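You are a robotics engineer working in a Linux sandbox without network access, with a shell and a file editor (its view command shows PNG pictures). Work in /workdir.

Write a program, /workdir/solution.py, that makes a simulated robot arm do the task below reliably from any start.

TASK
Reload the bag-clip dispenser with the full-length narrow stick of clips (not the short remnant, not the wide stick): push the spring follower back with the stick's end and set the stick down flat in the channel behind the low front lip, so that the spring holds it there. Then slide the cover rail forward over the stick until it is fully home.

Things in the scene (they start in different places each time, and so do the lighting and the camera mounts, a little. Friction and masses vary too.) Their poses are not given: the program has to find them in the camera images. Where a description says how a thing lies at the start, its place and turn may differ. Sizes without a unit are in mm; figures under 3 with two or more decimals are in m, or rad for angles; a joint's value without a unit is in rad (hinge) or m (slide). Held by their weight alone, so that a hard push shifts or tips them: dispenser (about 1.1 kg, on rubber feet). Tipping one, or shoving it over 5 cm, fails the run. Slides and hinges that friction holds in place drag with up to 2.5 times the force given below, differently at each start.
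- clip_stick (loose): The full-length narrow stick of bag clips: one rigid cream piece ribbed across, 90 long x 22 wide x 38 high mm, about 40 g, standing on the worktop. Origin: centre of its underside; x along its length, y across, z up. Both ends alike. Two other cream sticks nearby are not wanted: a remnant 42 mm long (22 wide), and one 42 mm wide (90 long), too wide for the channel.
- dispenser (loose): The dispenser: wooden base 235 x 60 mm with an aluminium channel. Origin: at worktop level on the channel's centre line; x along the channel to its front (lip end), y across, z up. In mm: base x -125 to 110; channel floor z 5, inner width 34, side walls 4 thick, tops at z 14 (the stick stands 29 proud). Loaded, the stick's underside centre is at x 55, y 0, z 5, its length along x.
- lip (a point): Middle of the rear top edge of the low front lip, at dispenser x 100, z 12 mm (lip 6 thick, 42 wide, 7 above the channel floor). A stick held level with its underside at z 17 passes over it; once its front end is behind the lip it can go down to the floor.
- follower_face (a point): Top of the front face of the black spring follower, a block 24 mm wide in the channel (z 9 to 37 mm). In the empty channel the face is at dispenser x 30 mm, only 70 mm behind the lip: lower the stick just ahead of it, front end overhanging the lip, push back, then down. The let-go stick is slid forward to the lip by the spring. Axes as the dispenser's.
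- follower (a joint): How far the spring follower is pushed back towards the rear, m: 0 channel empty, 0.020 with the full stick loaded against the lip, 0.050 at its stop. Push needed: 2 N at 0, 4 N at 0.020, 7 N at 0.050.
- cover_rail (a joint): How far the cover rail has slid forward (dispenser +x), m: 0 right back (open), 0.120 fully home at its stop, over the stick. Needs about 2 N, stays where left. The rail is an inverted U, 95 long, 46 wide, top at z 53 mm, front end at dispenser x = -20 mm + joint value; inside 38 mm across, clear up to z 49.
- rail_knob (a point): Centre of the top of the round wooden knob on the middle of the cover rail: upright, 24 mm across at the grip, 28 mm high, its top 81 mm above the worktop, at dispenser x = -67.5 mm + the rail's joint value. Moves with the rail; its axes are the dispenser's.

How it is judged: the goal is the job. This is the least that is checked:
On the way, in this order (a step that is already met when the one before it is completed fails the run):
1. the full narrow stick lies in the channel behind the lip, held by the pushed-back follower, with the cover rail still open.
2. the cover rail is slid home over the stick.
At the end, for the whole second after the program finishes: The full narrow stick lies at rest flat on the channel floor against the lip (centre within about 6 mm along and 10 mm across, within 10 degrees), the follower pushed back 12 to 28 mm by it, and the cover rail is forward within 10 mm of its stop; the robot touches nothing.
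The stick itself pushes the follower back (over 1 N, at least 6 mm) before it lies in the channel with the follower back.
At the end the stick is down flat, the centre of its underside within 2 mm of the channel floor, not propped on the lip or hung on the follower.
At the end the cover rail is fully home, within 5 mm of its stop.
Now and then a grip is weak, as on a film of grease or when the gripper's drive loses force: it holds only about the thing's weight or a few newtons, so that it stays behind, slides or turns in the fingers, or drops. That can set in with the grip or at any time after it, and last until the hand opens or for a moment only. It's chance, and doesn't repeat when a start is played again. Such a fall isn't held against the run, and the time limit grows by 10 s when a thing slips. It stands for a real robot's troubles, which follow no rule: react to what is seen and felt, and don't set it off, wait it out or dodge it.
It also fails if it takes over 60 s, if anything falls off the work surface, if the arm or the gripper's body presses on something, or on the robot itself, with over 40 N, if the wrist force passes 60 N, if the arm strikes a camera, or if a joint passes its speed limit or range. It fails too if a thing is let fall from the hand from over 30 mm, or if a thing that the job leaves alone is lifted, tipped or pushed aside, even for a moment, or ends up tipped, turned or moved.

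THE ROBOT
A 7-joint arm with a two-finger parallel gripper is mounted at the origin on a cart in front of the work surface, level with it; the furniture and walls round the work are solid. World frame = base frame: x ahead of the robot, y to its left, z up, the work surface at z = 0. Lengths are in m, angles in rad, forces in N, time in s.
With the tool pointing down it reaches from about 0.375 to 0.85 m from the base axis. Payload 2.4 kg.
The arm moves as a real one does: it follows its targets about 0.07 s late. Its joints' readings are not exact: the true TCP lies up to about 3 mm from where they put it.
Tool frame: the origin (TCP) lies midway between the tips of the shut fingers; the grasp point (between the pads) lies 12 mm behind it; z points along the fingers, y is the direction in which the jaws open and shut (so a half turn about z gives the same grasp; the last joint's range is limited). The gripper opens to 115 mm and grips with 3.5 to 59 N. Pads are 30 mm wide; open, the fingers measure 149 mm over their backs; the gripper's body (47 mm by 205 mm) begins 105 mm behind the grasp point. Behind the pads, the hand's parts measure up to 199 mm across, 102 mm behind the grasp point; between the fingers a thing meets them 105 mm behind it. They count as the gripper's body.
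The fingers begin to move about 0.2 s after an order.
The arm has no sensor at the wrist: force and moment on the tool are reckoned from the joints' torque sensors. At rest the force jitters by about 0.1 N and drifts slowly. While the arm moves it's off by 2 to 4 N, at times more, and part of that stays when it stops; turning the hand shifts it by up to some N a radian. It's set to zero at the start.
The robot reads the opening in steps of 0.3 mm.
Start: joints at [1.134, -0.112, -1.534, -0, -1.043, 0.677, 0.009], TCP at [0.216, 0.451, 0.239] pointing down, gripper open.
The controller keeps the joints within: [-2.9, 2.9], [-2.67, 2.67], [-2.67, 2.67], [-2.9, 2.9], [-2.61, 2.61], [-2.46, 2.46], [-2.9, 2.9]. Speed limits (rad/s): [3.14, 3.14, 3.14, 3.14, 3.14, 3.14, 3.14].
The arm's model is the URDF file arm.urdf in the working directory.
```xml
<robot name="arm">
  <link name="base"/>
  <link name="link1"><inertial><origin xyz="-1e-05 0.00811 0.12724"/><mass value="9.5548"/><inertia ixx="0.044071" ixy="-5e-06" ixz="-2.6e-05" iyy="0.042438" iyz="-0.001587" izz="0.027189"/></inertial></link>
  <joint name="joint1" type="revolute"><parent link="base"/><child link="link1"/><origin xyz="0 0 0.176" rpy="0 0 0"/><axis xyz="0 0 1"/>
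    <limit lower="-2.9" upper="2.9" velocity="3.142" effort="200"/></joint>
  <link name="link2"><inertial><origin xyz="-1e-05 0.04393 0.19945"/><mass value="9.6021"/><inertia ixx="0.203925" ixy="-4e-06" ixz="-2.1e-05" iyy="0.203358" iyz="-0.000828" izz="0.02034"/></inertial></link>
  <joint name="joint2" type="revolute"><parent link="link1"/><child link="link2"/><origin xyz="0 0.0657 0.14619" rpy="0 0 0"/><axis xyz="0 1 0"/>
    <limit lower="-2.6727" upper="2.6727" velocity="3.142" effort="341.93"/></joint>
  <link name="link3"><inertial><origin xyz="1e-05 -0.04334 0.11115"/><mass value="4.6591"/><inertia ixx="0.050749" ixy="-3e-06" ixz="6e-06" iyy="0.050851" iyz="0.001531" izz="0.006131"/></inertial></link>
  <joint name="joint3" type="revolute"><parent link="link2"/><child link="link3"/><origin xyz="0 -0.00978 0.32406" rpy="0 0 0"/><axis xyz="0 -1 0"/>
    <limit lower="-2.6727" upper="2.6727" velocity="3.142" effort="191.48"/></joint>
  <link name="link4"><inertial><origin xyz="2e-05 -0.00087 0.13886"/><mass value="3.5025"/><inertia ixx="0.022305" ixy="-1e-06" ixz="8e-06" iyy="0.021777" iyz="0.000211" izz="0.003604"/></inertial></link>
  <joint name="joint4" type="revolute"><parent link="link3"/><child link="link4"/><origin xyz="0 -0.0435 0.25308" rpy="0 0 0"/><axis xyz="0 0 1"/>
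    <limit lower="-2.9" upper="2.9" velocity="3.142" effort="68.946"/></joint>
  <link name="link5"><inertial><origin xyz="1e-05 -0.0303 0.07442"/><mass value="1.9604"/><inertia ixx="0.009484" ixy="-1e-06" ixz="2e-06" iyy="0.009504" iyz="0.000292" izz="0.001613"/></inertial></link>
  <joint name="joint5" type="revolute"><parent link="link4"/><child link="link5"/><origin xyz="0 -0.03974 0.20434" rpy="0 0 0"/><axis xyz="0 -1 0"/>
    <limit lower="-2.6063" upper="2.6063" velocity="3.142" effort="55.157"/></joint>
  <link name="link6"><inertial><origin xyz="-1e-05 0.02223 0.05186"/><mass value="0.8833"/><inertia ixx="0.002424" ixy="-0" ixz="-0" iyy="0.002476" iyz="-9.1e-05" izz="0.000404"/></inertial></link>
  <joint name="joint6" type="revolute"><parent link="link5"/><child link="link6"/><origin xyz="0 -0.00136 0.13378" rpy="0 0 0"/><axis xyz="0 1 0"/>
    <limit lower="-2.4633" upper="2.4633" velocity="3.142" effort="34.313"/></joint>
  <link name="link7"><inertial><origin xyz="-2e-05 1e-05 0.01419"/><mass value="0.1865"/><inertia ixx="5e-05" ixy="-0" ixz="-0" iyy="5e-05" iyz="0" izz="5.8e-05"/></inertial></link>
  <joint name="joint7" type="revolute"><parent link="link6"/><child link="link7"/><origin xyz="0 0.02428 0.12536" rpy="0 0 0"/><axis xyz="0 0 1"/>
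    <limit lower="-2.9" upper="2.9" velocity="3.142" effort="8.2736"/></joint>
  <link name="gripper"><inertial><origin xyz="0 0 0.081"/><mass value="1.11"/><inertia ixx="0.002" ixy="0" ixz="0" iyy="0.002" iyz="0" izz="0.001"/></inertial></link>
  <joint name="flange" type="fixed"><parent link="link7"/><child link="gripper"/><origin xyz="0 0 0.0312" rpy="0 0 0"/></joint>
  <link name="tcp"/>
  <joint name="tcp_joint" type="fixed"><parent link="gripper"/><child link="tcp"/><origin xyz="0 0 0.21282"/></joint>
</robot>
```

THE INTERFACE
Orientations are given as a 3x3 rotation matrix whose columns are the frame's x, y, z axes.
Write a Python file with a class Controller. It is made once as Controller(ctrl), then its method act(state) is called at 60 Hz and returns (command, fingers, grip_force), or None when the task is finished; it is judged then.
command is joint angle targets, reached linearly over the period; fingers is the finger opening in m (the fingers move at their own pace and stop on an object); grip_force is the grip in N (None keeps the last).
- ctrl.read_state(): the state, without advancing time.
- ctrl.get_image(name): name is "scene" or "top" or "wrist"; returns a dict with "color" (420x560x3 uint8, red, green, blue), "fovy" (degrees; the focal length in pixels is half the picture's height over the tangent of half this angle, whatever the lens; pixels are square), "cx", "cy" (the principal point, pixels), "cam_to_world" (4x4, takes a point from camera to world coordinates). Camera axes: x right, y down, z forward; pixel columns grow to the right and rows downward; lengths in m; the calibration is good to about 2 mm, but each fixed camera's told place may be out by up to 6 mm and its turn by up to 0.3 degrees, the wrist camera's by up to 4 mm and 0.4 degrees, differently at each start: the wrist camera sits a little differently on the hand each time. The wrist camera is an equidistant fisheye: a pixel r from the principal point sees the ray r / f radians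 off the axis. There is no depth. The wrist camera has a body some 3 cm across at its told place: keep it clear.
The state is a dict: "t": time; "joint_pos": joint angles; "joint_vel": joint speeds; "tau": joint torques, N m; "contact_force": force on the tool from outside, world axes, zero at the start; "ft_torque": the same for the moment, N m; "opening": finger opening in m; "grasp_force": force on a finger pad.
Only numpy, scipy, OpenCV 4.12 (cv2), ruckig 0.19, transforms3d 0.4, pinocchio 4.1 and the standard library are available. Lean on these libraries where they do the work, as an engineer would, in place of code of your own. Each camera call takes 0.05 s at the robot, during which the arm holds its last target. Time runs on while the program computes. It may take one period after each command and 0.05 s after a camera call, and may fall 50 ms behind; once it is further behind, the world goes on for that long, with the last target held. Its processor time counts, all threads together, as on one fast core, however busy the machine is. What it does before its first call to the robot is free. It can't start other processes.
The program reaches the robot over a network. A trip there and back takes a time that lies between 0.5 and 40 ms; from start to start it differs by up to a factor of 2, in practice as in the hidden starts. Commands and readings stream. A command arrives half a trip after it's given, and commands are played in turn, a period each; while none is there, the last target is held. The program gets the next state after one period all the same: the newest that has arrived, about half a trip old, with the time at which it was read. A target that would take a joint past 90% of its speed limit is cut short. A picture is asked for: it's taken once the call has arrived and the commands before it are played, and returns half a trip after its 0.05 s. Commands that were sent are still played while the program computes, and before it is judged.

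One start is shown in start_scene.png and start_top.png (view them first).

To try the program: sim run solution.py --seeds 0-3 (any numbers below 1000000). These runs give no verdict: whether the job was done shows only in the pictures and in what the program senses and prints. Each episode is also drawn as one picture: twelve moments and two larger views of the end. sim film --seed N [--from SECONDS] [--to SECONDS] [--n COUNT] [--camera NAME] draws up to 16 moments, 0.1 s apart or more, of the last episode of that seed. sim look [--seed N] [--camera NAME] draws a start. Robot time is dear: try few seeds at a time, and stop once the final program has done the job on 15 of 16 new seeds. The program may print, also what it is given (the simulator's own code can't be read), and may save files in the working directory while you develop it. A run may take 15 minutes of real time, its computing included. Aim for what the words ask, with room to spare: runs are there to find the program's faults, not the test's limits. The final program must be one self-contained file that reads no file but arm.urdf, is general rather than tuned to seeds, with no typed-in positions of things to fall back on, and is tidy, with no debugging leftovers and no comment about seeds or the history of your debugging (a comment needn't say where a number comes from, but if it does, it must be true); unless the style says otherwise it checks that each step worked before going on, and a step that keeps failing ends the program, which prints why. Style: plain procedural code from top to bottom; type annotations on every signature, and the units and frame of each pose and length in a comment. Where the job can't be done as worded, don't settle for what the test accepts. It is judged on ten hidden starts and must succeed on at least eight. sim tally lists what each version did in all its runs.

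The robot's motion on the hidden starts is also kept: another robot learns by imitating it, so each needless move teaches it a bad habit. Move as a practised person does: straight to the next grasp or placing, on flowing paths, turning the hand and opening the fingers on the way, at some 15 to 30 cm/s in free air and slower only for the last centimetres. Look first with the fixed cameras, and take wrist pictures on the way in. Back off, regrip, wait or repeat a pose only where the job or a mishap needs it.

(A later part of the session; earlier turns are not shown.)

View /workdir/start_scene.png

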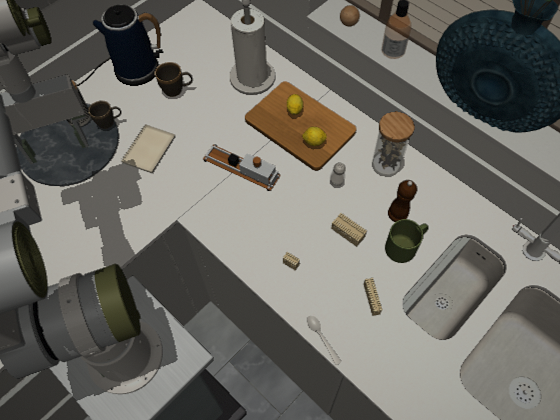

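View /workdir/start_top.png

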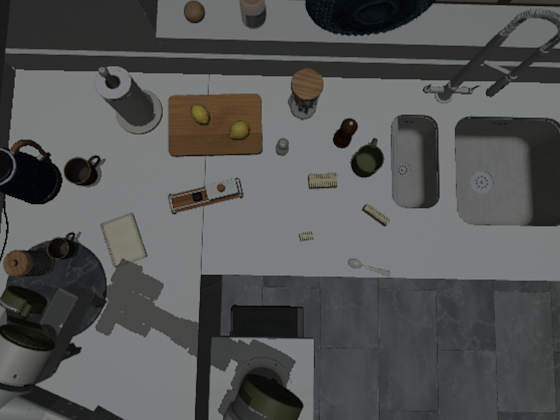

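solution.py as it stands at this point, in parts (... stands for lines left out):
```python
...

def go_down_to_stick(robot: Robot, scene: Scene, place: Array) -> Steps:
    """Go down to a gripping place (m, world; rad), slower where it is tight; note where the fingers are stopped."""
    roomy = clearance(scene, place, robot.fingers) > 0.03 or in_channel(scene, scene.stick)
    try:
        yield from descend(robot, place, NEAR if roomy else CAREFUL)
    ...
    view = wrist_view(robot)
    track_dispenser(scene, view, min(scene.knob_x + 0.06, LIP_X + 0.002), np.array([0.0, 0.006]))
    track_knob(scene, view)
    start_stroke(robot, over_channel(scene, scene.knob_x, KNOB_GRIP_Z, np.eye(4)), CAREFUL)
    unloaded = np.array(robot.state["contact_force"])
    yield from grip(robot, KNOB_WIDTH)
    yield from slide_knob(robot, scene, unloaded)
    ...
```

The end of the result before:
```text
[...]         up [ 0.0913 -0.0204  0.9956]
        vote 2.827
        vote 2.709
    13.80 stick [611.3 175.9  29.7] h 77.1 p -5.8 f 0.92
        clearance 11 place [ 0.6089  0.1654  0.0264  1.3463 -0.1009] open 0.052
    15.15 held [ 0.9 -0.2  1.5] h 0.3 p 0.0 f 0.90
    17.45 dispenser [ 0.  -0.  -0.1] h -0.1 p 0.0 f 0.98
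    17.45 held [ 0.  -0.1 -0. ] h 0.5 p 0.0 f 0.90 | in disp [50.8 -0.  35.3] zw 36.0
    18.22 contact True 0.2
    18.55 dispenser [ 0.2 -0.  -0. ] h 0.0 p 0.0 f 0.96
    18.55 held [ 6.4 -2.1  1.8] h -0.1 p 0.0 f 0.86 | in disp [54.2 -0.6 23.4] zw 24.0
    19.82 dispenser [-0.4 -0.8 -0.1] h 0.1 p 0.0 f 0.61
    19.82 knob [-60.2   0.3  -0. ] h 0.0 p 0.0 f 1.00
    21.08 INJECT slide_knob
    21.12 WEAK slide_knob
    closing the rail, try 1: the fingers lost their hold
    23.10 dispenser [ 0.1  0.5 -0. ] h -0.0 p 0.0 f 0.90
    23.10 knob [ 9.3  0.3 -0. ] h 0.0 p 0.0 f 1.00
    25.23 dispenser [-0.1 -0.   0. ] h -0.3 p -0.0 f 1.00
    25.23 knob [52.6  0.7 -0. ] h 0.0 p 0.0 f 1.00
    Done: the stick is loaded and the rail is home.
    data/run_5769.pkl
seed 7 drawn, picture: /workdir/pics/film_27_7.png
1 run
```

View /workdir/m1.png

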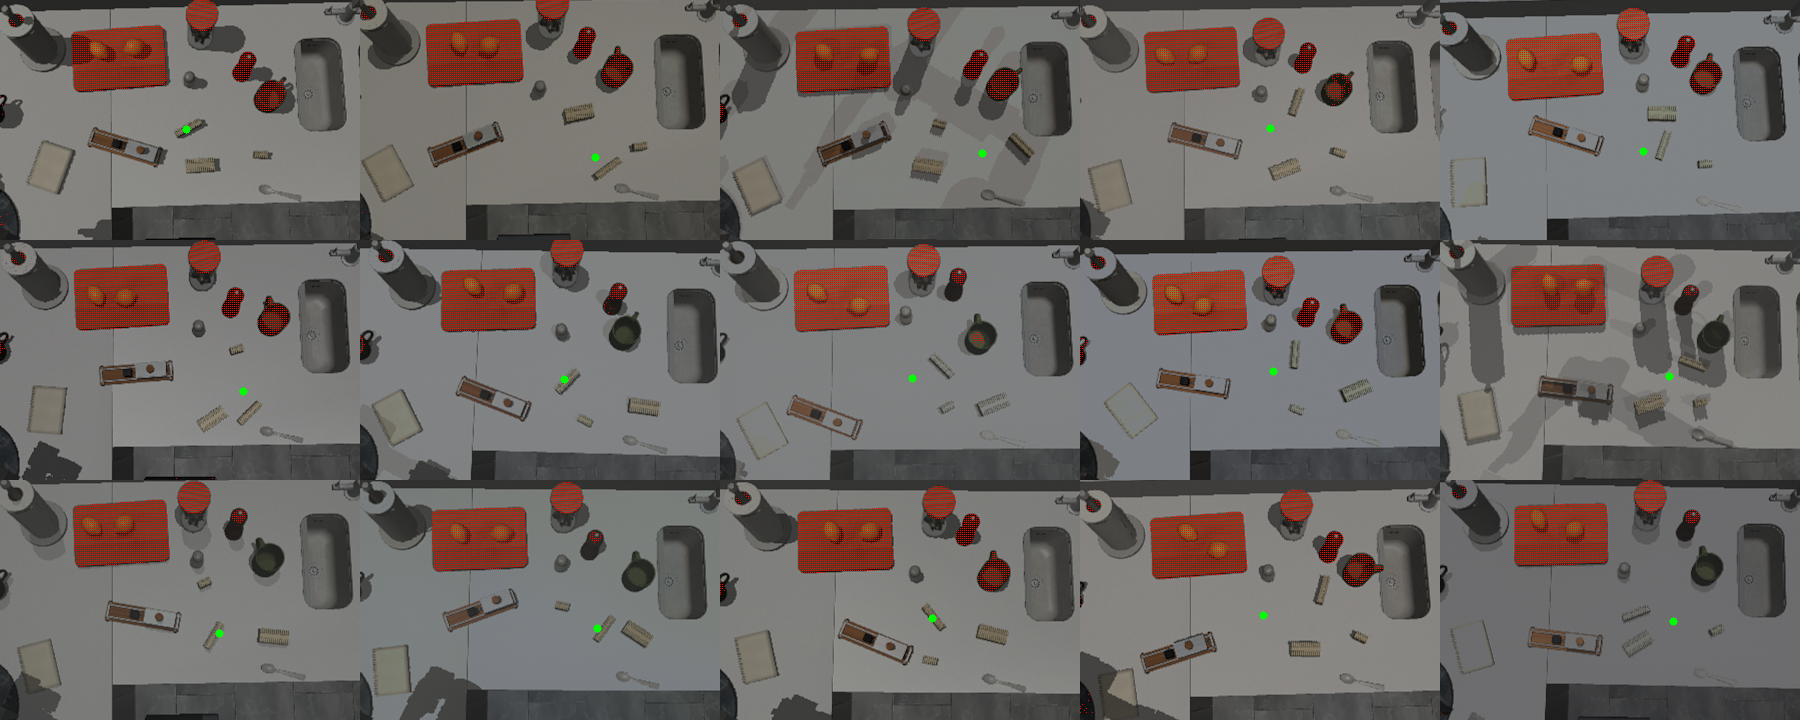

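```bash
cd /workdir; python - <<'E'
s=open('p3.py').read()
def rep(a,b):
    global s
    assert s.count(a)==1,a
    s=s.replace(a,b)
rep("    start_stroke(robot, over_channel(scene, scene.knob_x, KNOB_GRIP_Z, np.eye(4)), CAREFUL)\n","    yield from move(robot, over_channel(scene, scene.knob_x, KNOB_GRIP_Z, np.eye(4)), NEAR, early=0.35)\n")
rep("robot.fingers) > 0.03 or","robot.fingers) > 0.014 or")
open('p3.py','w').write(s)
E
cat p1.py p2.py p3.py > solution.py; wc solution.py; awk 'length>120{print FILENAME": "FNR}' solution.py; sim run trial.py --seeds 100-107 > out.txt; grep -v "drawn" out.txt
```

```bash
cd /workdir; cat p2.py; sed -n 1,330p p3.py
```

```text
 1262  8460 65104 solution.py
solution.py: 377
seed 100: ran (17.02 s, 0.12 s of it while the program computed)
  peaks (forces smoothed over 0.04 s; joint_speed as a share of its limit): {'wrist_N': 17.92, 'joint_speed': 0.26}
  printed:
    survey [0.518  0.1777] 70 [ 0.6226 -0.237 ] 2
    3.52 stick [ 623.7 -236.8   15.6] h 89.3 p 0.0 f 0.96
        clearance 30 place [ 0.6236 -0.2478  0.018   1.5578  0.    ] open 0.052
    4.88 held [ 2.6  1.  -0.2] h 0.1 p -0.0 f 0.90
    7.49 dispenser [-0.9 -0.3  0.1] h 0.1 p -0.0 f 0.83
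    7.49 held [-0.   0.1 -0.3] h 0.2 p -0.0 f 0.83
    9.68 dispenser [-1.2 -0.5  0.2] h 0.2 p -0.0 f 0.98
    9.68 held [ 0.1 -0.1  0.8] h 0.1 p -0.0 f 0.90 | in disp [52.6  0.5 36.6] zw 36.8
    10.50 contact True 0.2
    10.83 dispenser [ 0.2 -0.2  0.3] h 0.1 p -0.0 f 0.91
    10.83 held [ 7.7 -0.5  4.2] h 0.1 p -0.0 f 0.82 | in disp [55.4  0.4 26. ] zw 26.5
    12.11 dispenser [-0.6 -1.3  0.3] h 0.0 p -0.0 f 0.57
    12.11 knob [-66.3   0.4  -0. ] h -0.0 p 0.0 f 1.00
    14.93 dispenser [ 0.1 -0.   0. ] h -0.1 p -0.0 f 1.00
    14.93 knob [52.1  1.8 -0. ] h 0.0 p 0.0 f 0.97
    Done: the stick is loaded and the rail is home.
    data/run_2011.pkl
seed 101: ran (16.78 s, 0.07 s of it while the program computed)
  peaks (forces smoothed over 0.04 s; joint_speed as a share of its limit): {'wrist_N': 18.95, 'joint_speed': 0.25}
  printed:
    survey [0.6304 0.0557] 94 [ 0.5611 -0.3513] 2
    3.75 stick [ 560.8 -356.6   18.4] h 69.7 p -0.0 f 0.96
        clearance 55 place [ 0.557  -0.3669  0.018   1.217  -0.    ] open 0.052
    5.12 held [0.5 0.2 0.6] h 0.2 p -0.0 f 0.91
    7.72 dispenser [-0.2  1.4  0.1] h -0.6 p -0.0 f 0.90
    7.72 held [-0.   0.  -0.1] h 0.2 p -0.0 f 0.90
    9.91 dispenser [0.3 0.2 0.2] h 0.0 p -0.0 f 0.97
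    9.91 held [ 0.1 -0.   0.8] h 0.3 p -0.0 f 0.91 | in disp [50.6 -0.2 36.4] zw 36.8
    10.65 contact True 0.3
    10.98 dispenser [0.1 0.1 0.3] h -0.1 p -0.0 f 0.97
    10.98 held [ 6.6 -1.2  2.5] h -0.2 p -0.0 f 0.83 | in disp [54.4 -0.  24.8] zw 25.3
    12.24 dispenser [-0.3 -0.6  0.2] h 0.2 p -0.0 f 0.55
    12.24 knob [-55.4   0.2  -0. ] h 0.0 p 0.0 f 1.00
    14.68 dispenser [ 0. -0.  0.] h -0.1 p -0.0 f 1.00
    14.68 knob [52.1  0.8 -0. ] h 0.0 p 0.0 f 1.00
    Done: the stick is loaded and the rail is home.
    data/run_2611.pkl
seed 102: ran (16.31 s, 0.07 s of it while the program computed)
  peaks (forces smoothed over 0.04 s; joint_speed as a share of its limit): {'wrist_N': 20.97, 'joint_speed': 0.28}
  printed:
    survey [0.4623 0.2006] 80 [ 0.6469 -0.1141] 2
    3.11 stick [ 648.1 -116.6   15. ] h -20.2 p 0.0 f 0.96
        clearance 112 place [ 0.6377 -0.1128  0.018  -0.3529  0.    ] open 0.052
    4.46 held [-0.4  1.4 -4.3] h -0.1 p -0.0 f 0.91
    6.78 dispenser [-1.2 -1.7  0.1] h -0.2 p -0.0 f 0.84
    6.78 held [0.2 0.1 0.2] h 0.0 p -0.0 f 0.91
    8.97 dispenser [0.  0.2 0.2] h 0.1 p -0.0 f 0.99
    8.97 held [0.1 0.  1. ] h 0.1 p -0.0 f 0.91 | in disp [51.3 -0.1 36.6] zw 37.0
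    9.78 contact True 0.2
    10.12 dispenser [ 0.1 -0.   0.2] h -0.0 p -0.0 f 0.99
    10.12 held [ 7.1 -0.8  4.2] h -0.1 p -0.0 f 0.87 | in disp [55.1  0.5 26.1] zw 26.6
    11.41 dispenser [ 0.5 -0.9  0.4] h 0.1 p -0.0 f 0.64
    11.41 knob [-60.8   0.4  -0. ] h 0.0 p 0.0 f 1.00
    14.22 dispenser [ 1.3 -0.   0. ] h -0.3 p -0.0 f 1.00
    14.22 knob [52.  2. -0.] h 0.0 p 0.0 f 1.00
    Done: the stick is loaded and the rail is home.
    data/run_4612.pkl
seed 103: ran (14.93 s, 0.07 s of it while the program computed)
  peaks (forces smoothed over 0.04 s; joint_speed as a share of its limit): {'wrist_N': 18.77, 'joint_speed': 0.52}
  printed:
    survey [0.5923 0.0776] 106 [ 0.4727 -0.0323] 2
    2.54 stick [472.5 -35.4  17.1] h -3.5 p 0.0 f 0.94
        clearance 98 place [ 0.4615 -0.0347  0.018  -0.061   0.    ] open 0.052
    3.89 held [ 0.2 -1.  -0.9] h 0.2 p -0.0 f 0.90
    5.88 dispenser [-1.3 -0.7  0.1] h -0.5 p -0.0 f 0.90
    5.88 held [0.3 0.1 1. ] h 0.3 p -0.0 f 0.89
    8.07 dispenser [0.5 0.1 0.2] h -0.0 p -0.0 f 0.93
    8.07 held [0.  0.1 1.2] h 0.3 p -0.0 f 0.87 | in disp [50.5  0.2 36.9] zw 37.1
    8.79 contact True 0.5
    9.12 dispenser [ 0.2 -0.   0.2] h -0.0 p -0.0 f 0.95
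    9.12 held [ 7.3 -0.7  3.6] h -0.0 p -0.0 f 0.85 | in disp [55.3  0.3 26.5] zw 26.9
    10.38 dispenser [-0.1 -0.9  0.2] h 0.0 p -0.0 f 0.57
    10.38 knob [-58.8   0.2  -0. ] h 0.0 p 0.0 f 0.78
    12.85 dispenser [-0.2 -0.   0. ] h -0.0 p -0.0 f 1.00
    12.85 knob [52.3  1.4 -0. ] h 0.0 p 0.0 f 1.00
    Done: the stick is loaded and the rail is home.
    data/run_3064.pkl
seed 104: ran (17.07 s, 0.05 s of it while the program computed)
  peaks (forces smoothed over 0.04 s; joint_speed as a share of its limit): {'wrist_N': 19.28, 'joint_speed': 0.24}
  printed:
    survey [0.4494 0.2344] 72 [ 0.4967 -0.1936] 2
    3.10 stick [ 499.3 -194.7   17.7] h 39.8 p 0.0 f 0.96
        clearance 5 place [ 0.4909 -0.2017  0.018   0.6946  0.    ] open 0.052
    5.12 held [0.7 1.8 0.4] h -0.1 p -0.0 f 0.92
    7.76 dispenser [0.  1.8 0.2] h -0.1 p -0.0 f 0.90
    7.76 held [ 0.1  0.  -0.2] h -0.1 p -0.0 f 0.92
    9.95 dispenser [-0.   0.4  0.2] h 0.1 p -0.0 f 0.95
    9.95 held [0.2 0.  1.2] h -0.1 p -0.0 f 0.93 | in disp [51.1 -0.5 36.7] zw 37.1
    10.74 contact True 0.3
    11.07 dispenser [0.1 0.1 0.3] h -0.1 p -0.0 f 1.00
    11.07 held [ 7.8 -0.9  4.8] h 0.1 p -0.0 f 0.86 | in disp [55.4  0.4 26.2] zw 26.9
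    12.34 dispenser [ 0.3 -1.1  0.4] h -0.0 p -0.0 f 0.66
    12.34 knob [-56.2   0.3  -0. ] h 0.0 p 0.0 f 1.00
    14.97 dispenser [ 1.1 -0.   0. ] h -0.0 p -0.0 f 1.00
    14.97 knob [52.   1.9 -0. ] h -0.0 p 0.0 f 1.00
    Done: the stick is loaded and the rail is home.
    data/run_6359.pkl
seed 105: ran (17.31 s, 0.05 s of it while the program computed)
  peaks (forces smoothed over 0.04 s; joint_speed as a share of its limit): {'wrist_N': 22.57, 'joint_speed': 0.28}
  printed:
    survey [0.458  0.1612] 90 [ 0.513  -0.3961] 2
    3.73 stick [ 511.6 -404.    19.1] h -59.7 p 0.0 f 0.95
        clearance 130 place [ 0.5061 -0.3945  0.018  -1.0428  0.    ] open 0.052
    5.08 held [-1.  -2.6 -0.2] h 0.8 p -0.0 f 0.87
    8.12 dispenser [-0.9 -1.2  0.1] h -0.3 p -0.0 f 0.88
    8.12 held [-0.1  0.   0.1] h 0.9 p -0.0 f 0.83
    10.31 dispenser [-0.5 -0.   0.2] h -0.1 p -0.0 f 0.92
    10.31 held [0.2 0.1 1.2] h 0.8 p -0.0 f 0.86 | in disp [52.3 -0.1 36.9] zw 37.2
    11.08 contact True 0.1
    11.42 dispenser [ 0.2 -0.2  0.2] h 0.0 p -0.0 f 0.93
    11.42 held [ 7.3 -1.3  5. ] h -0.6 p -0.0 f 0.79 | in disp [55.4  0.5 27. ] zw 27.5
    12.70 dispenser [-0.3 -0.2  0.4] h 0.0 p -0.0 f 0.56
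    12.70 knob [-58.8   0.   -0. ] h 0.0 p 0.0 f 1.00
    15.22 dispenser [-0. -0.  0.] h -0.1 p -0.0 f 1.00
    15.22 knob [52.   0.3 -0. ] h 0.0 p 0.0 f 1.00
    Done: the stick is loaded and the rail is home.
    data/run_9193.pkl
seed 106: ran (15.74 s, 0.07 s of it while the program computed)
  peaks (forces smoothed over 0.04 s; joint_speed as a share of its limit): {'wrist_N': 17.97, 'joint_speed': 0.42}
  printed:
    survey [0.6348 0.1121] 88 [ 0.644  -0.1103] 2
    3.14 stick [ 645.3 -110.6   18.8] h 135.8 p 0.0 f 0.97
        clearance 63 place [ 0.6532 -0.1183  0.018   2.3702  0.    ] open 0.052
    4.49 held [0.5 0.3 0.8] h 0.0 p -0.0 f 0.92
    6.38 dispenser [0.  1.8 0.2] h 0.2 p -0.0 f 0.91
    6.38 held [0.1 0.1 0.1] h 0.2 p -0.0 f 0.87
    8.56 dispenser [-0.   0.1  0.3] h -0.0 p -0.0 f 0.93
    8.56 held [0.2 0.1 1.1] h 0.2 p -0.0 f 0.90 | in disp [51.6 -0.2 36.6] zw 37.0
    9.32 contact True 0.3
    9.66 dispenser [ 0.2 -0.2  0.3] h 0.0 p -0.0 f 0.99
    9.66 held [ 7.8 -1.1  4.8] h 0.3 p -0.0 f 0.82 | in disp [55.3  1.3 25.9] zw 26.7
    10.91 dispenser [-0.2 -0.9  0.4] h 0.0 p -0.0 f 0.56
    10.91 knob [-65.8  -0.1  -0. ] h 0.0 p 0.0 f 0.70
    13.66 dispenser [ 0. -0.  0.] h 0.0 p -0.0 f 1.00
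    13.66 knob [52.4  1.2 -0. ] h 0.0 p 0.0 f 0.71
    Done: the stick is loaded and the rail is home.
    data/run_5886.pkl
seed 107: ran (16.51 s, 0.1 s of it while the program computed)
  peaks (forces smoothed over 0.04 s; joint_speed as a share of its limit): {'wrist_N': 16.27, 'joint_speed': 0.24}
  printed:
    survey [0.5321 0.1544] 100 [ 0.4992 -0.2314] 2
    3.27 stick [ 499.5 -227.9   16.7] h 31.7 p 0.0 f 0.95
        clearance 27 place [ 0.4901 -0.2337  0.018   0.554   0.    ] open 0.052
    4.63 held [-0.2 -0.1 -1.9] h 0.4 p -0.0 f 0.90
    7.11 dispenser [-1.6 -1.7  0.1] h -0.0 p -0.0 f 0.92
    7.11 held [-0.4 -0.1 -1. ] h 0.2 p -0.0 f 0.89
    7.24 WEAK carry_stick
    9.31 dispenser [-0.2 -0.4  0.2] h 0.2 p -0.0 f 0.92
    9.31 held [ 2.7 -0.1  0.9] h 0.4 p -0.0 f 0.84 | in disp [53.8  0.2 36.4] zw 36.8
    10.07 contact True 0.9
    10.41 dispenser [0.1 0.1 0.2] h -0.1 p -0.0 f 0.93
    10.41 held [ 5.5 -1.5  1.4] h -0.4 p -0.0 f 0.86 | in disp [53.9 -0.7 24.1] zw 24.6
    11.67 dispenser [ 0.3 -0.3  0.4] h 0.0 p -0.0 f 0.67
    11.67 knob [-60.2  -0.1  -0. ] h 0.0 p 0.0 f 1.00
    14.41 dispenser [ 3. -0.  0.] h -0.3 p -0.0 f 1.00
    14.41 knob [52.  1. -0.] h 0.0 p 0.0 f 1.00
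    Done: the stick is loaded and the rail is home.
    data/run_3818.pkl
8 run
```

```text


# ---------------------------------------------------------------- the arm

PERIOD = 1 / 60
HAND_TO_TOOL = np.diag([-1.0, 1.0, -1.0, 1.0])
TURN_RADII = np.array([0.15, 0.3])  # m of travel that 1 rad of heading and of pitch count as in a stroke's timing
FAST, NEAR, CAREFUL, GENTLE = 0.28, 0.16, 0.07, 0.03  # m/s
UP = np.array([0.0, 0.0, 1.0, 0.0, 0.0])  # direction of a change of place
GRIP_FORCE = 40.0
TOUCH_FORCE = 7.0  # above the force reading's error in motion
BUMP_FORCE = 30.0


class Mishap(Exception):
    """A step did not work; it may be tried again."""


@dataclass
class Stroke:
    """A straight move of the hand. Strokes that overlap in time add up to a flowing path."""
    step: Array  # change of place (m, world; rad)
    length: float  # m
    profile: ruckig.Trajectory  # distance (m) against time
    time: float = 0.0


@dataclass
class Robot:
    ctrl: Any
    model: pin.Model
    data: pin.Data
    state: dict[str, Any] = field(default_factory=dict)
    joints: Array = field(default_factory=lambda: np.zeros(7))  # last targets, rad
    posture: Array = field(default_factory=lambda: np.zeros(7))  # joints that the spare freedom leans to, rad
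    goal: Array = field(default_factory=lambda: np.zeros(5))  # place at which the strokes will end
    strokes: list[Stroke] = field(default_factory=list)
    fingers: float = 0.0  # ordered opening, m
    holding: float = 0.0  # width of the thing that should be between the fingers, m
    gripped_at: Array = field(default_factory=lambda: np.zeros(5))  # place of the last grip
    camera_fix: Array = field(default_factory=lambda: np.eye(4))  # true wrist camera frame to the told one
    camera_mount: Array = field(default_factory=lambda: np.eye(4))  # true wrist camera frame to the hand's


Steps = Generator[Command, None, Any]


def hand_pose(robot: Robot, joints: Array) -> Array:
    """The hand's pose at the given joint angles (rad)."""
    pin.framesForwardKinematics(robot.model, robot.data, joints)
    return robot.data.oMf[robot.model.getFrameId("tcp")].homogeneous @ HAND_TO_TOOL


def place_of(pose: Array) -> Array:
    """The place (m, world; rad) for a hand pose, with the heading that keeps the last joint nearest zero."""
    bearing = np.arctan2(pose[1, 3], pose[0, 3])
    heading = bearing + (heading_of(pose) - bearing + np.pi) % (2 * np.pi) - np.pi
    return np.r_[pose[:3, 3], heading, pitch_of(pose)]


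def measured_place(robot: Robot) -> Array:
    """The hand's place (m, world; rad) by the joints' readings."""
    return place_of(hand_pose(robot, robot.state["joint_pos"]))


def solve_joints(robot: Robot, place: Array) -> Array:
    """Joint angles (rad) next to the last targets that put the hand at a place (m, world; rad)."""
    target, joints = make_pose(place[:3], *place[3:]), robot.joints
    lean = 0.01 * min(len(robot.strokes), 1) * (robot.posture - joints) * [0, 1, 1, 1, 1, 1, 0]
    for bias in (lean, 0 * lean, 0 * lean):
        pose = hand_pose(robot, joints)
        error = np.r_[target[:3, 3] - pose[:3, 3], pin.log3(target[:3, :3] @ pose[:3, :3].T)]
        jacobian = pin.computeFrameJacobian(robot.model, robot.data, joints, robot.model.getFrameId("tcp"),
                                            pin.LOCAL_WORLD_ALIGNED)
        joints = joints + bias + jacobian.T @ np.linalg.solve(jacobian @ jacobian.T + 1e-4 * np.eye(6),
                                                              error - jacobian @ bias)
    return np.clip(joints, robot.model.lowerPositionLimit + 0.03, robot.model.upperPositionLimit - 0.03)


def start_stroke(robot: Robot, goal: Array, speed: float) -> None:
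    """Add a stroke, at up to a speed (m/s), from where the present ones end to a place (m, world; rad)."""
    step = goal - robot.goal
    length = max(np.linalg.norm(step[:3]), np.abs(TURN_RADII * step[3:]).max(), 1e-6)
    request = ruckig.InputParameter(1)
    request.current_position, request.target_position = [0.0], [length]
    request.max_velocity, request.max_acceleration, request.max_jerk = [speed], [0.8], [min(4.0, 0.3 + 20 * speed)]
    profile = ruckig.Trajectory(1)
    ruckig.Ruckig(1).calculate(request, profile)
    robot.strokes.append(Stroke(step, length, profile))
    robot.goal = goal.copy()


def ordered_place(robot: Robot) -> Array:
    """The place (m, world; rad) that the strokes have reached."""
    return robot.goal - sum(s.step * (1 - s.profile.at_time(s.time)[0][0] / s.length) for s in robot.strokes)


def time_left(robot: Robot) -> float:
    """Time until all strokes have ended."""
    return max((stroke.profile.duration - stroke.time for stroke in robot.strokes), default=0.0)


def play(robot: Robot, pace: float = 1.0) -> Steps:
    """Play the strokes for one period, at a share of their speed."""
    for stroke in robot.strokes:
        stroke.time += pace * PERIOD
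    robot.strokes = [stroke for stroke in robot.strokes if stroke.time < stroke.profile.duration]
    joints = solve_joints(robot, ordered_place(robot))
    if np.any(np.abs(joints - robot.joints) > 0.8 * robot.model.velocityLimit * PERIOD):
        robot.goal, robot.strokes = place_of(hand_pose(robot, robot.joints)), []
        raise Mishap("the place is out of the arm's reach")
    robot.joints = joints
    yield joints, robot.fingers, GRIP_FORCE


def brake(robot: Robot) -> Steps:
    """Slow to a stop along the present path."""
    for pace in np.linspace(1, 0, 14)[1:-1] if robot.strokes else ():
        yield from play(robot, pace)
    robot.goal, robot.strokes = ordered_place(robot), []


def ease_off(robot: Robot) -> None:
    """End the strokes and take back the targets' lead over the hand, so that it stops pressing."""
    robot.goal, robot.strokes = ordered_place(robot), []
    start_stroke(robot, np.r_[measured_place(robot)[:3], robot.goal[3:]], FAST)


def recoil(robot: Robot, reason: str) -> Steps:
    """Back away from what the hand has run into, and report it as a mishap."""
    force = robot.state["contact_force"]
    ease_off(robot)
    start_stroke(robot, robot.goal + np.r_[0.005 * force / np.linalg.norm(force), 0, 0], FAST)
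    for _ in range(round((time_left(robot) + 0.1) / PERIOD)):
        yield from play(robot)
    raise Mishap(reason)


def tick(robot: Robot) -> Steps:
    """Play the strokes for one period; a thing lost from the fingers or a hard push is a mishap."""
    yield from play(robot)
    if robot.state["opening"] < robot.holding - 0.005:
        robot.holding = 0.0
        raise Mishap("the fingers lost their hold")
    if np.linalg.norm(robot.state["contact_force"]) > BUMP_FORCE:
        yield from recoil(robot, "the hand has run into something")


def follow(robot: Robot, early: float = 0.0) -> Steps:
    """Play the strokes until they are within some time of their end."""
    while time_left(robot) > early:
        yield from tick(robot)


def move(robot: Robot, goal: Array, speed: float, early: float = 0.0) -> Steps:
    """Move to a place (m, world; rad); go on some time early, so that the next stroke blends in."""
    start_stroke(robot, goal, speed)
    yield from follow(robot, early)


def wait(robot: Robot, duration: float, done: Callable[[], bool] = lambda: False) -> Steps:
    """Let time pass, at most until a condition is met."""
    for _ in range(round(duration / PERIOD)):
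        if done():
            return
        yield from tick(robot)


def lower_to_contact(robot: Robot, height: float, speed: float) -> Steps:
    """Lower the hand until it is held up, at most a little beyond a TCP height (m, world); gives whether it was."""
    free = robot.state["contact_force"][2]

    def held_up() -> bool:
        return robot.state["contact_force"][2] > free + TOUCH_FORCE

    start_stroke(robot, np.r_[robot.goal[:2], height - 0.001, robot.goal[3:]], speed)
    yield from wait(robot, time_left(robot) - 0.1, held_up)
    start_stroke(robot, robot.goal - 0.003 * UP, 0.012)
    yield from wait(robot, time_left(robot) + 0.15, held_up)
    ease_off(robot)
    start_stroke(robot, robot.goal + 0.001 * UP, FAST)
    return held_up()


def release(robot: Robot, opening: float) -> Steps:
    """Open the fingers to a width (m) and wait until they are clear of the thing."""
    clear = min(robot.state["opening"] + 0.008, opening - 0.002)
    robot.holding, robot.fingers = 0.0, opening
    yield from wait(robot, 1.5, lambda: robot.state["opening"] > clear)


def descend(robot: Robot, goal: Array, speed: float) -> Steps:
    """Go down to a gripping place (m, world; rad) until nearly there; meeting something on the way is a mishap."""
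    free = robot.state["contact_force"][2]
    start_stroke(robot, goal, speed)
    while time_left(robot) > 0.2:
        yield from tick(robot)
        if robot.state["contact_force"][2] > free + 1.5 * TOUCH_FORCE:
            yield from recoil(robot, "the fingers came down on something")


def feels_weak(robot: Robot) -> bool:
    """Whether the pads press with much less than the ordered force."""
    return robot.state["grasp_force"] < 0.4 * GRIP_FORCE


def grip(robot: Robot, width: float) -> Steps:
    """Close the fingers on a thing of the given width (m) as the hand comes to rest; again if they feel weak."""
    for _ in range(3):
        robot.fingers = 0.0
        yield from wait(robot, 1.2, lambda: robot.state["grasp_force"] > 0.5 and robot.state["opening"] < width + 0.004)
        yield from wait(robot, 0.15, lambda: robot.state["grasp_force"] > 0.8 * GRIP_FORCE)
        yield from follow(robot)
        if abs(robot.state["opening"] - width) > 0.004:
            raise Mishap(f"the fingers closed to {robot.state['opening'] * 1000:.0f} mm, not {width * 1000:.0f} mm")
        if not feels_weak(robot):
            robot.holding, robot.gripped_at = width, robot.goal.copy()
            return
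        yield from release(robot, width + 0.02)
    raise Mishap("the grip stays weak")


def lift(robot: Robot, height: float, early: float) -> Steps:
    """Raise the gripped thing by a height (m), going on some time early; a grip that gives way is a mishap."""
    start_stroke(robot, robot.goal + height * UP, FAST)
    yield from wait(robot, time_left(robot) - early, lambda: feels_weak(robot))
    if feels_weak(robot):
        raise Mishap("the grip has gone weak")


def wrist_view(robot: Robot) -> View:
    """Take a wrist picture; its camera pose is corrected by what is known of the camera's error."""
    view = make_view(robot.ctrl.get_image("wrist"), fisheye=True)
    view.pose = view.pose @ robot.camera_fix
    return view


def hand_in(robot: Robot, view: View) -> Array:
    """The hand's pose when a wrist view was taken."""
    return view.pose @ np.linalg.inv(robot.camera_mount)


# ---------------------------------------------------------------- what is known of the scene

@dataclass
class Scene:
    dispenser: Array  # pose
    stick: Array  # pose when last seen outside the hand
    clear_spot: Array  # the stick's pose at the start
    other_sticks: list[tuple[Array, Array]]  # pose and size (m)
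    clutter: Array  # points (n, 3; m, world) on top of other things about the worktop
    sighted: bool = False  # whether the wrist camera has measured the dispenser
    held: Array = field(default_factory=lambda: np.eye(4))  # stick frame to hand frame
    knob_x: float = KNOB_OPEN_X  # m, dispenser frame


def survey(robot: Robot) -> Scene:
    """Find the dispenser and the sticks with the fixed cameras."""
    views = [make_view(robot.ctrl.get_image(name), fisheye=False) for name in ("top", "scene")]
    dispenser = agreed_pose([open_dispensers(view) for view in views], 0.5)
    patches = [cream_patches(view) for view in views]
    stick, *others = (agreed_pose([standing_sticks(view, seen, size) for view, seen in zip(views, patches)], 0.68)
                      for size in (STICK, *OTHER_STICKS))
    if dispenser is None or stick is None:
        raise Mishap("the fixed cameras do not show both the open dispenser and the full narrow stick")
    others = [(pose, size) for pose, size in zip(others, OTHER_STICKS)
              if pose is not None and np.linalg.norm((pose - stick)[:2, 3]) > 0.04]
    spine = transform(dispenser, np.linspace([-0.1, 0, 0], [0.09, 0, 0], 8))
    known = np.vstack([spine, stick[:3, 3], *(pose[:3, 3] for pose, _ in others)])
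    return Scene(dispenser, stick, stick, others, coloured_things(views[0], known))


def track_dispenser(scene: Scene, view: View, rearmost: float, shifts: Array) -> None:
    """Update the dispenser's pose from its part ahead of x = rearmost; it may have slid by the shifts (m)."""
    pose, found = scene.dispenser, 0.0
    for sideways in (0.0, -0.005, 0.005, -0.01, 0.01):  # m
        if found < 0.5:
            fit = fit_shifted(view, dispenser_model(rearmost), scene.dispenser @ make_pose([0, sideways, 0]),
                              np.array([0.004, 0.003, 0.0005, 1e-5, 1e-5, 0.02]), shifts)
            pose, found = max((pose, found), fit, key=lambda option: option[1])
    if found < 0.3:
        raise Mishap("the wrist camera does not show the dispenser where it should be")
    scene.dispenser = pose


def sight_dispenser(scene: Scene, view: View) -> None:
    """Update the dispenser's pose, which may be 2 cm out, from a wrist view of its front half."""
    _, pose = best_pattern_match(view, grid_round(scene.dispenser, 0.024, 13, np.radians([-2, 2])), 0.0)
    _, scene.dispenser = best_pattern_match(view, grid_round(pose, 0.006, 7, np.radians([-1.5, 0, 1.5])), 0.0)
    track_dispenser(scene, view, 0.03, np.array([-0.008, 0.0, 0.008]))
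    scene.sighted = True


def track_knob(scene: Scene, view: View) -> None:
    """Update where the knob is along the dispenser, from a wrist view."""
    knob, found = fit_shifted(view, knob_model, scene.dispenser @ make_pose([scene.knob_x, 0, 0]),
                              np.array([0.01, 0.002, 1e-5, 1e-5, 1e-5, 1e-5]),
                              np.arange(KNOB_OPEN_X - 0.01, KNOB_HOME_X + 0.004, 0.005) - scene.knob_x)
    if found < 0.5:
        scene.knob_x = KNOB_OPEN_X  # from there the camera sees its whole travel
        raise Mishap("the wrist camera does not show the knob")
    scene.knob_x = (np.linalg.inv(scene.dispenser) @ knob)[0, 3]


def stick_between_fingers(view: View, hand: Array, guess: Array) -> Array:
    """The stick's pose in the hand's frame, from a wrist view and a guess.

    One view cannot tell pitch from height: the pitch is kept, and a change in it shows as one in height.
    """
    stick, found = fit_shifted(view, stick_model(STICK), hand @ guess, np.array([0.01, 0.004, 0.005, 1e-5, 1e-5, 0.01]),
                               np.array([0.0, -0.01, 0.01, 0.02]), (10, 4, 2))
    if found < 0.55:
        raise Mishap("the stick is not between the fingers as it should be")
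    return np.linalg.inv(hand) @ stick


def on_worktop(stick: Array) -> bool:
    """Whether a stick pose is one that has been set squarely on the worktop."""
    axis = np.argmax(np.abs(stick[2, :3]))
    return bool(abs(stick[2, 3] - STICK[axis] / 2) < 2e-4 and abs(stick[2, axis]) > 0.99999)


def in_channel(scene: Scene, stick: Array) -> bool:
    """Whether a stick pose is down in the channel, behind the lip or propped on it."""
    local = np.linalg.inv(scene.dispenser) @ stick  # in the dispenser frame
    x, y, z = local[:3, 3]
    aligned = abs(local[0, 0]) > 0.97 and abs(local[2, 2]) > 0.9
    return bool(scene.sighted and aligned and LOADED_X - 0.008 < x < LIP_X and abs(y) < 0.01 and z < 0.038)


def at_lip(scene: Scene, stick: Array) -> bool:
    """Whether a stick pose is in the channel with its front end against the lip."""
    x = transform(np.linalg.inv(scene.dispenser), stick[:3, 3])[0]  # m, dispenser frame
    return in_channel(scene, stick) and abs(x - LOADED_X) < 0.005


def clearance(scene: Scene, place: Array, opening: float) -> float:
    """Gap (m) between the things on the worktop and the hand at a place (m, world; rad), with an opening (m)."""
    fingers = [(x, side * (opening / 2 + share * thickness), z)
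               for x, side, share, (z, thickness) in product(np.linspace(-0.015, 0.015, 4), (-1, 1), (0, 0.5, 1),
                                                             ((0, 0.017), (0.02, 0.019), (0.04, 0.023), (0.07, 0.032)))]
    body = list(product((-0.024, 0.024), np.linspace(-0.1, 0.1, 11), (0.114,)))
    camera = list(product((0.057, 0.087), (0.0, 0.028), (0.178, 0.208)))
    hand = transform(make_pose(place[:3], *place[3:]), np.array(fingers + body + camera))  # m, world
    # Pose, and low and high corner (m, own frame): base, channel, rail with follower, knob, other sticks.
    boxes = [(scene.dispenser, [-0.125, -0.030, 0], [0.110, 0.030, FLOOR_Z]),
             (scene.dispenser, [-0.125, -0.021, 0], [0.106, 0.021, 0.014]),
             (scene.dispenser, [-0.125, -0.023, 0], [FOLLOWER_X, 0.023, RAIL_TOP_Z]),
             (scene.dispenser, [KNOB_OPEN_X - 0.02, -0.012, 0], [KNOB_OPEN_X + 0.02, 0.012, KNOB_TOP_Z])]
    boxes += [(pose, -size / 2, size / 2) for pose, size in scene.other_sticks]
    gaps = []
    for pose, low, high in boxes:
        points = transform(np.linalg.inv(pose), hand)
        beyond = np.maximum(low - points, points - high)
        gaps.append(np.linalg.norm(np.maximum(beyond, 0), axis=1) + np.minimum(beyond.max(axis=1), 0))
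    return float(min(np.min(gaps), KDTree(scene.clutter).query(hand)[0].min() - 0.003))


# ---------------------------------------------------------------- loading the stick

OPENING = 0.052  # m between the fingers on the way to the stick and to the knob
GRIP_OFFSET = np.array([-0.011, 0.0, -0.001])  # TCP; m, stick frame; to the rear, so that the camera sees both ends
HOVER = 0.085  # m of the TCP above its gripping height
# Of the stick's underside centre; m, dispenser frame.
CARRY_Z = 0.100  # clear of the knob
ENTRY_X, ENTRY_Z = FOLLOWER_X + 0.007 + STICK[0] / 2, 0.029  # just ahead of the follower, below its top
PUSHED_X, PUSHED_Z = LOADED_X - 0.004, LIP_TOP_Z + 0.005  # just behind the lip, above it


def easier_way_round(robot: Robot, pose: Array, next_heading: float) -> Array:
    """A hand pose or its half turn: the one within the last joint's range that needs less turning (rad)."""
    def effort(option: Array) -> float:
        x, y, _, heading, _ = place_of(option)
        beyond_range = abs(heading - np.arctan2(y, x)) > 2.6
        return abs(heading - robot.goal[3]) + abs(next_heading - heading) + 10 * beyond_range

    return min(pose, pose @ make_pose(np.zeros(3), np.pi), key=effort)


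def over_channel(scene: Scene, x: float, z: float, frame: Array) -> Array:
    """The place that puts a frame, given in the hand's, level at x, z on the channel's centre line (m)."""
    pose = scene.dispenser @ make_pose([x, 0, 0])
    pose[2, 3] = z
    return place_of(pose @ np.linalg.inv(frame))


def stick_place(scene: Scene, x: float, z: float) -> Array:
    """The place that puts the held stick's underside centre at x, z (m, dispenser frame)."""
    return over_channel(scene, x, z + STICK[2] / 2, scene.held)


def grip_place(robot: Robot, scene: Scene) -> Array:
    """The place (m, world; rad) for gripping the upright stick to load it."""
    return place_of(easier_way_round(robot, scene.stick, place_of(scene.dispenser)[3]) @ make_pose(GRIP_OFFSET))


def go_down_to_stick(robot: Robot, scene: Scene, place: Array) -> Steps:
    """Go down to a gripping place (m, world; rad), slower where it is tight; note where the fingers are stopped."""
    roomy = clearance(scene, place, robot.fingers) > 0.014 or in_channel(scene, scene.stick)
    try:
        yield from descend(robot, place, NEAR if roomy else CAREFUL)
    except Mishap:
        tips = [(0, side * (robot.fingers / 2 + 0.008), 0) for side in (-1, 1)]  # m, hand frame
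        scene.clutter = np.vstack([scene.clutter, transform(make_pose(place[:3], *place[3:]), tips)])
        raise


def pick_stick(robot: Robot, scene: Scene) -> Steps:
    """Grip the upright stick across its sides, and use it to correct the wrist camera's told place."""
    rough = grip_place(robot, scene)
    robot.fingers = OPENING
    yield from move(robot, rough + HOVER * UP, FAST, early=0.2)
    stick = make_pose(scene.stick[:3, 3], *rough[3:])
    view = wrist_view(robot)
    stick, _ = fit_pose([view], stick_model(STICK), stick, np.array([0.02, 0.02, 0.003, 1e-5, 1e-5, 0.2]),
                        (20, 10, 4, 2))
    if likeness(view, stick, STICK) < 0.76:
        raise Mishap("the wrist camera does not show the stick where it should be")
    if scene.stick is scene.clear_spot:  # the fixed cameras are out by about as much for the other things
        shift = make_pose((stick - scene.stick)[:3, 3] * [1, 1, 0])
        scene.dispenser, scene.clutter = shift @ scene.dispenser, transform(shift, scene.clutter)
        scene.other_sticks = [(shift @ pose, size) for pose, size in scene.other_sticks]
    scene.stick = stick = make_pose(np.r_[stick[:2, 3], scene.stick[2, 3]], heading_of(stick), pitch_of(stick))
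    target = place_of(stick @ make_pose(GRIP_OFFSET))
    start_stroke(robot, target + HOVER * UP, CAREFUL)
    yield from go_down_to_stick(robot, scene, target)
    yield from grip(robot, STICK[1])

    view, hand = wrist_view(robot), hand_pose(robot, robot.state["joint_pos"])
    expected = np.linalg.inv(hand) @ stick
    seen = stick_between_fingers(view, hand, expected)
    error = np.array([0.0, seen[1, 3], seen[2, 3] - expected[2, 3]])  # m, hand frame
    robot.camera_mount = make_pose(-error) @ np.linalg.inv(hand) @ view.pose
    robot.camera_fix = robot.camera_fix @ np.linalg.inv(view.pose) @ hand @ robot.camera_mount
    scene.held = make_pose(seen[:3, 3] - error)


def has_slipped(robot: Robot, scene: Scene, view: View) -> bool:
    """Whether the stick has slid along in the fingers; a small slip is allowed for, any other is a mishap."""
    seen = stick_between_fingers(view, hand_in(robot, view), scene.held)
    along, _, up = (seen - scene.held)[:3, 3]  # m, hand frame
    if abs(seen[0, 3] + GRIP_OFFSET[0]) > 0.012 or abs(up) > 0.004:
        raise Mishap("the stick has slipped in the fingers")
    scene.held[0, 3] += along
    return bool(abs(along) > 0.002)


def carry_stick(robot: Robot, scene: Scene) -> Steps:
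    """Bring the stick to just ahead of the follower, its front end overhanging the lip."""
    if in_channel(scene, scene.stick) and scene.stick[:3, 0] @ scene.dispenser[:3, 0] > 0:
        yield from move(robot, stick_place(scene, ENTRY_X, ENTRY_Z), CAREFUL, early=0.1)
        return
    yield from lift(robot, CARRY_Z + STICK[2] / 2 - scene.stick[2, 3], early=0.4)
    yield from move(robot, stick_place(scene, ENTRY_X - 0.04, CARRY_Z), FAST, early=0.2)
    view = wrist_view(robot)
    sight_dispenser(scene, view)
    has_slipped(robot, scene, view)
    start_stroke(robot, stick_place(scene, ENTRY_X, CARRY_Z), FAST)
    yield from move(robot, stick_place(scene, ENTRY_X, ENTRY_Z), NEAR, early=0.25)


def push_follower(robot: Robot, scene: Scene) -> Steps:
    """Push the follower back with the stick until the stick's front end is seen to be behind the lip.

    The push is slow and slants downwards: the dispenser slides under little more than the spring's force.
    """
    slips, first_seen = 0, scene.dispenser
    for _ in range(4):
        yield from move(robot, stick_place(scene, PUSHED_X, PUSHED_Z), GENTLE)
        view = wrist_view(robot)
        track_dispenser(scene, view, 0.065, np.array([-0.018, -0.012, -0.006, 0.0]))
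        slips += has_slipped(robot, scene, view)
        if slips > 1:
            raise Mishap("the stick keeps slipping in the fingers")
        x = (np.linalg.inv(scene.dispenser) @ hand_in(robot, view) @ scene.held)[0, 3]  # m, dispenser frame
        if x < PUSHED_X + 0.003:
            return
        if np.linalg.norm((scene.dispenser - first_seen)[:2, 3]) > 0.02:
            break
    raise Mishap("the follower does not go back far enough")


def seat_stick(robot: Robot, scene: Scene) -> Steps:
    """Set the stick down, let go, and see that the spring holds it at the lip; gives whether it is surely flat."""
    start_stroke(robot, stick_place(scene, PUSHED_X, PUSHED_Z), GENTLE)
    floor = stick_place(scene, PUSHED_X, FLOOR_Z)[2]  # TCP; m, world
    touched = yield from lower_to_contact(robot, floor, GENTLE)
    on_floor = touched and abs(measured_place(robot)[2] - floor) < 0.002
    yield from release(robot, OPENING)
    view = wrist_view(robot)
    track_dispenser(scene, view, 0.065, np.array([0.0]))
    scene.stick = hand_in(robot, view) @ stick_between_fingers(view, hand_in(robot, view), scene.held)
    if not at_lip(scene, scene.stick):
        raise Mishap("the stick does not lie against the lip")
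    return on_floor and scene.stick[2, 3] < FLOOR_Z + STICK[2] / 2 + 0.005


def press_stick(robot: Robot, scene: Scene) -> Steps:
    """Press a stick that may hang on the follower down flat with the shut fingertips."""
    top = over_channel(scene, LOADED_X - 0.012, FLOOR_Z + STICK[2], np.eye(4))
    if robot.goal[2] < top[2] + 0.02:
        yield from move(robot, np.r_[robot.goal[:2], top[2] + 0.025, robot.goal[3:]], FAST, early=0.1)
    robot.fingers = 0.0
    yield from move(robot, top + 0.018 * UP, FAST)
    yield from wait(robot, 1.2, lambda: robot.state["opening"] < 0.004)
    touched = yield from lower_to_contact(robot, top[2], GENTLE)
    if not touched or measured_place(robot)[2] > top[2] + 0.0045:
        raise Mishap("the stick's top is not where it should be")
    yield from move(robot, top + 0.022 * UP, NEAR, early=0.15)
    yield from release(robot, OPENING)


# ---------------------------------------------------------------- recovering a stick that got away

LOOKOUT_Z = 0.15  # TCP when looking for the stick; m, world
SPOTTED = 0.75  # least likeness that counts as the stick
LEANING_TIP_Z = 0.015  # TCP when the hand leans by 45 degrees; m, world


def let_go(robot: Robot, scene: Scene) -> Steps:
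    """Stop, and open the fingers; a stick still in them is first set down in the channel or where it came from."""
    holding, robot.holding = robot.holding, 0.0
    yield from brake(robot)
    if holding and robot.state["opening"] > holding - 0.005:
        on_lip = stick_place(scene, (ENTRY_X + PUSHED_X) / 2, LIP_TOP_Z)
        if scene.sighted and np.linalg.norm((robot.goal - on_lip)[:3]) < 0.04:
            yield from lower_to_contact(robot, on_lip[2] - 0.002, GENTLE)
        else:
            yield from move(robot, np.r_[robot.gripped_at[:2], robot.goal[2], robot.gripped_at[3:]], FAST, early=0.1)
            yield from lower_to_contact(robot, robot.gripped_at[2], CAREFUL)
    yield from release(robot, np.clip(robot.state["opening"] + 0.02, OPENING, 0.114))


def settled(scene: Scene, stick: Array) -> Array:
    """A measured stick pose, set squarely on what it lies on if that is the worktop or the channel."""
    x, y, _ = transform(np.linalg.inv(scene.dispenser), stick[:3, 3])  # m, dispenser frame
    if in_channel(scene, stick):
        slope = 0.0 if at_lip(scene, stick) else (LIP_TOP_Z - FLOOR_Z) / (LIP_X - x + STICK[0] / 2)
        height = FLOOR_Z + (STICK[2] + slope * STICK[0]) / 2
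        heading = np.arctan2(*(stick[1::-1, 0] * (stick[:3, 0] @ scene.dispenser[:3, 0])))
        return make_pose(np.r_[stick[:2, 3], height], heading, -slope)
    axis = np.argmax(np.abs(stick[2, :3]))
    on_dispenser = -0.13 < x < 0.115 and abs(y) < 0.035
    if on_dispenser or abs(stick[2, axis]) < 0.99 or stick[2, 3] > STICK[axis] / 2 + 0.008:
        return stick
    turn, _ = Rotation.align_vectors([0, 0, np.sign(stick[2, axis])], stick[:3, axis])
    flat = make_pose(np.r_[stick[:2, 3], STICK[axis] / 2])
    flat[:3, :3] = turn.as_matrix() @ stick[:3, :3]
    return flat


def spot_stick(robot: Robot, scene: Scene) -> tuple[View, float, Array]:
    """A wrist view; and the stick's likeness and rough pose from the first camera that shows it."""
    view, avoid = wrist_view(robot), [pose for pose, _ in scene.other_sticks]
    score, stick = fallen_stick([view], avoid)
    for name in ("scene", "top"):
        if score < SPOTTED:
            score, stick = fallen_stick([make_view(robot.ctrl.get_image(name), fisheye=False)], avoid)
    return view, score, stick


def find_stick(robot: Robot, scene: Scene) -> Steps:
    """Find the stick; unless it lies as expected, measure its pose in two wrist views taken side by side."""
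    heading = robot.goal[3]
    forward, side, _ = make_pose(np.zeros(3), heading)[:3, :3].T
    below = on_worktop(scene.stick) and np.linalg.norm(robot.goal[:2] - scene.stick[:2, 3]) < 0.04
    if below:
        yield from move(robot, np.r_[robot.goal[:2], STICK[2] / 2 + HOVER, heading, 0], FAST)
    else:
        yield from move(robot, np.r_[robot.goal[:2], LOOKOUT_Z, heading, 0], FAST, early=0.45)
```

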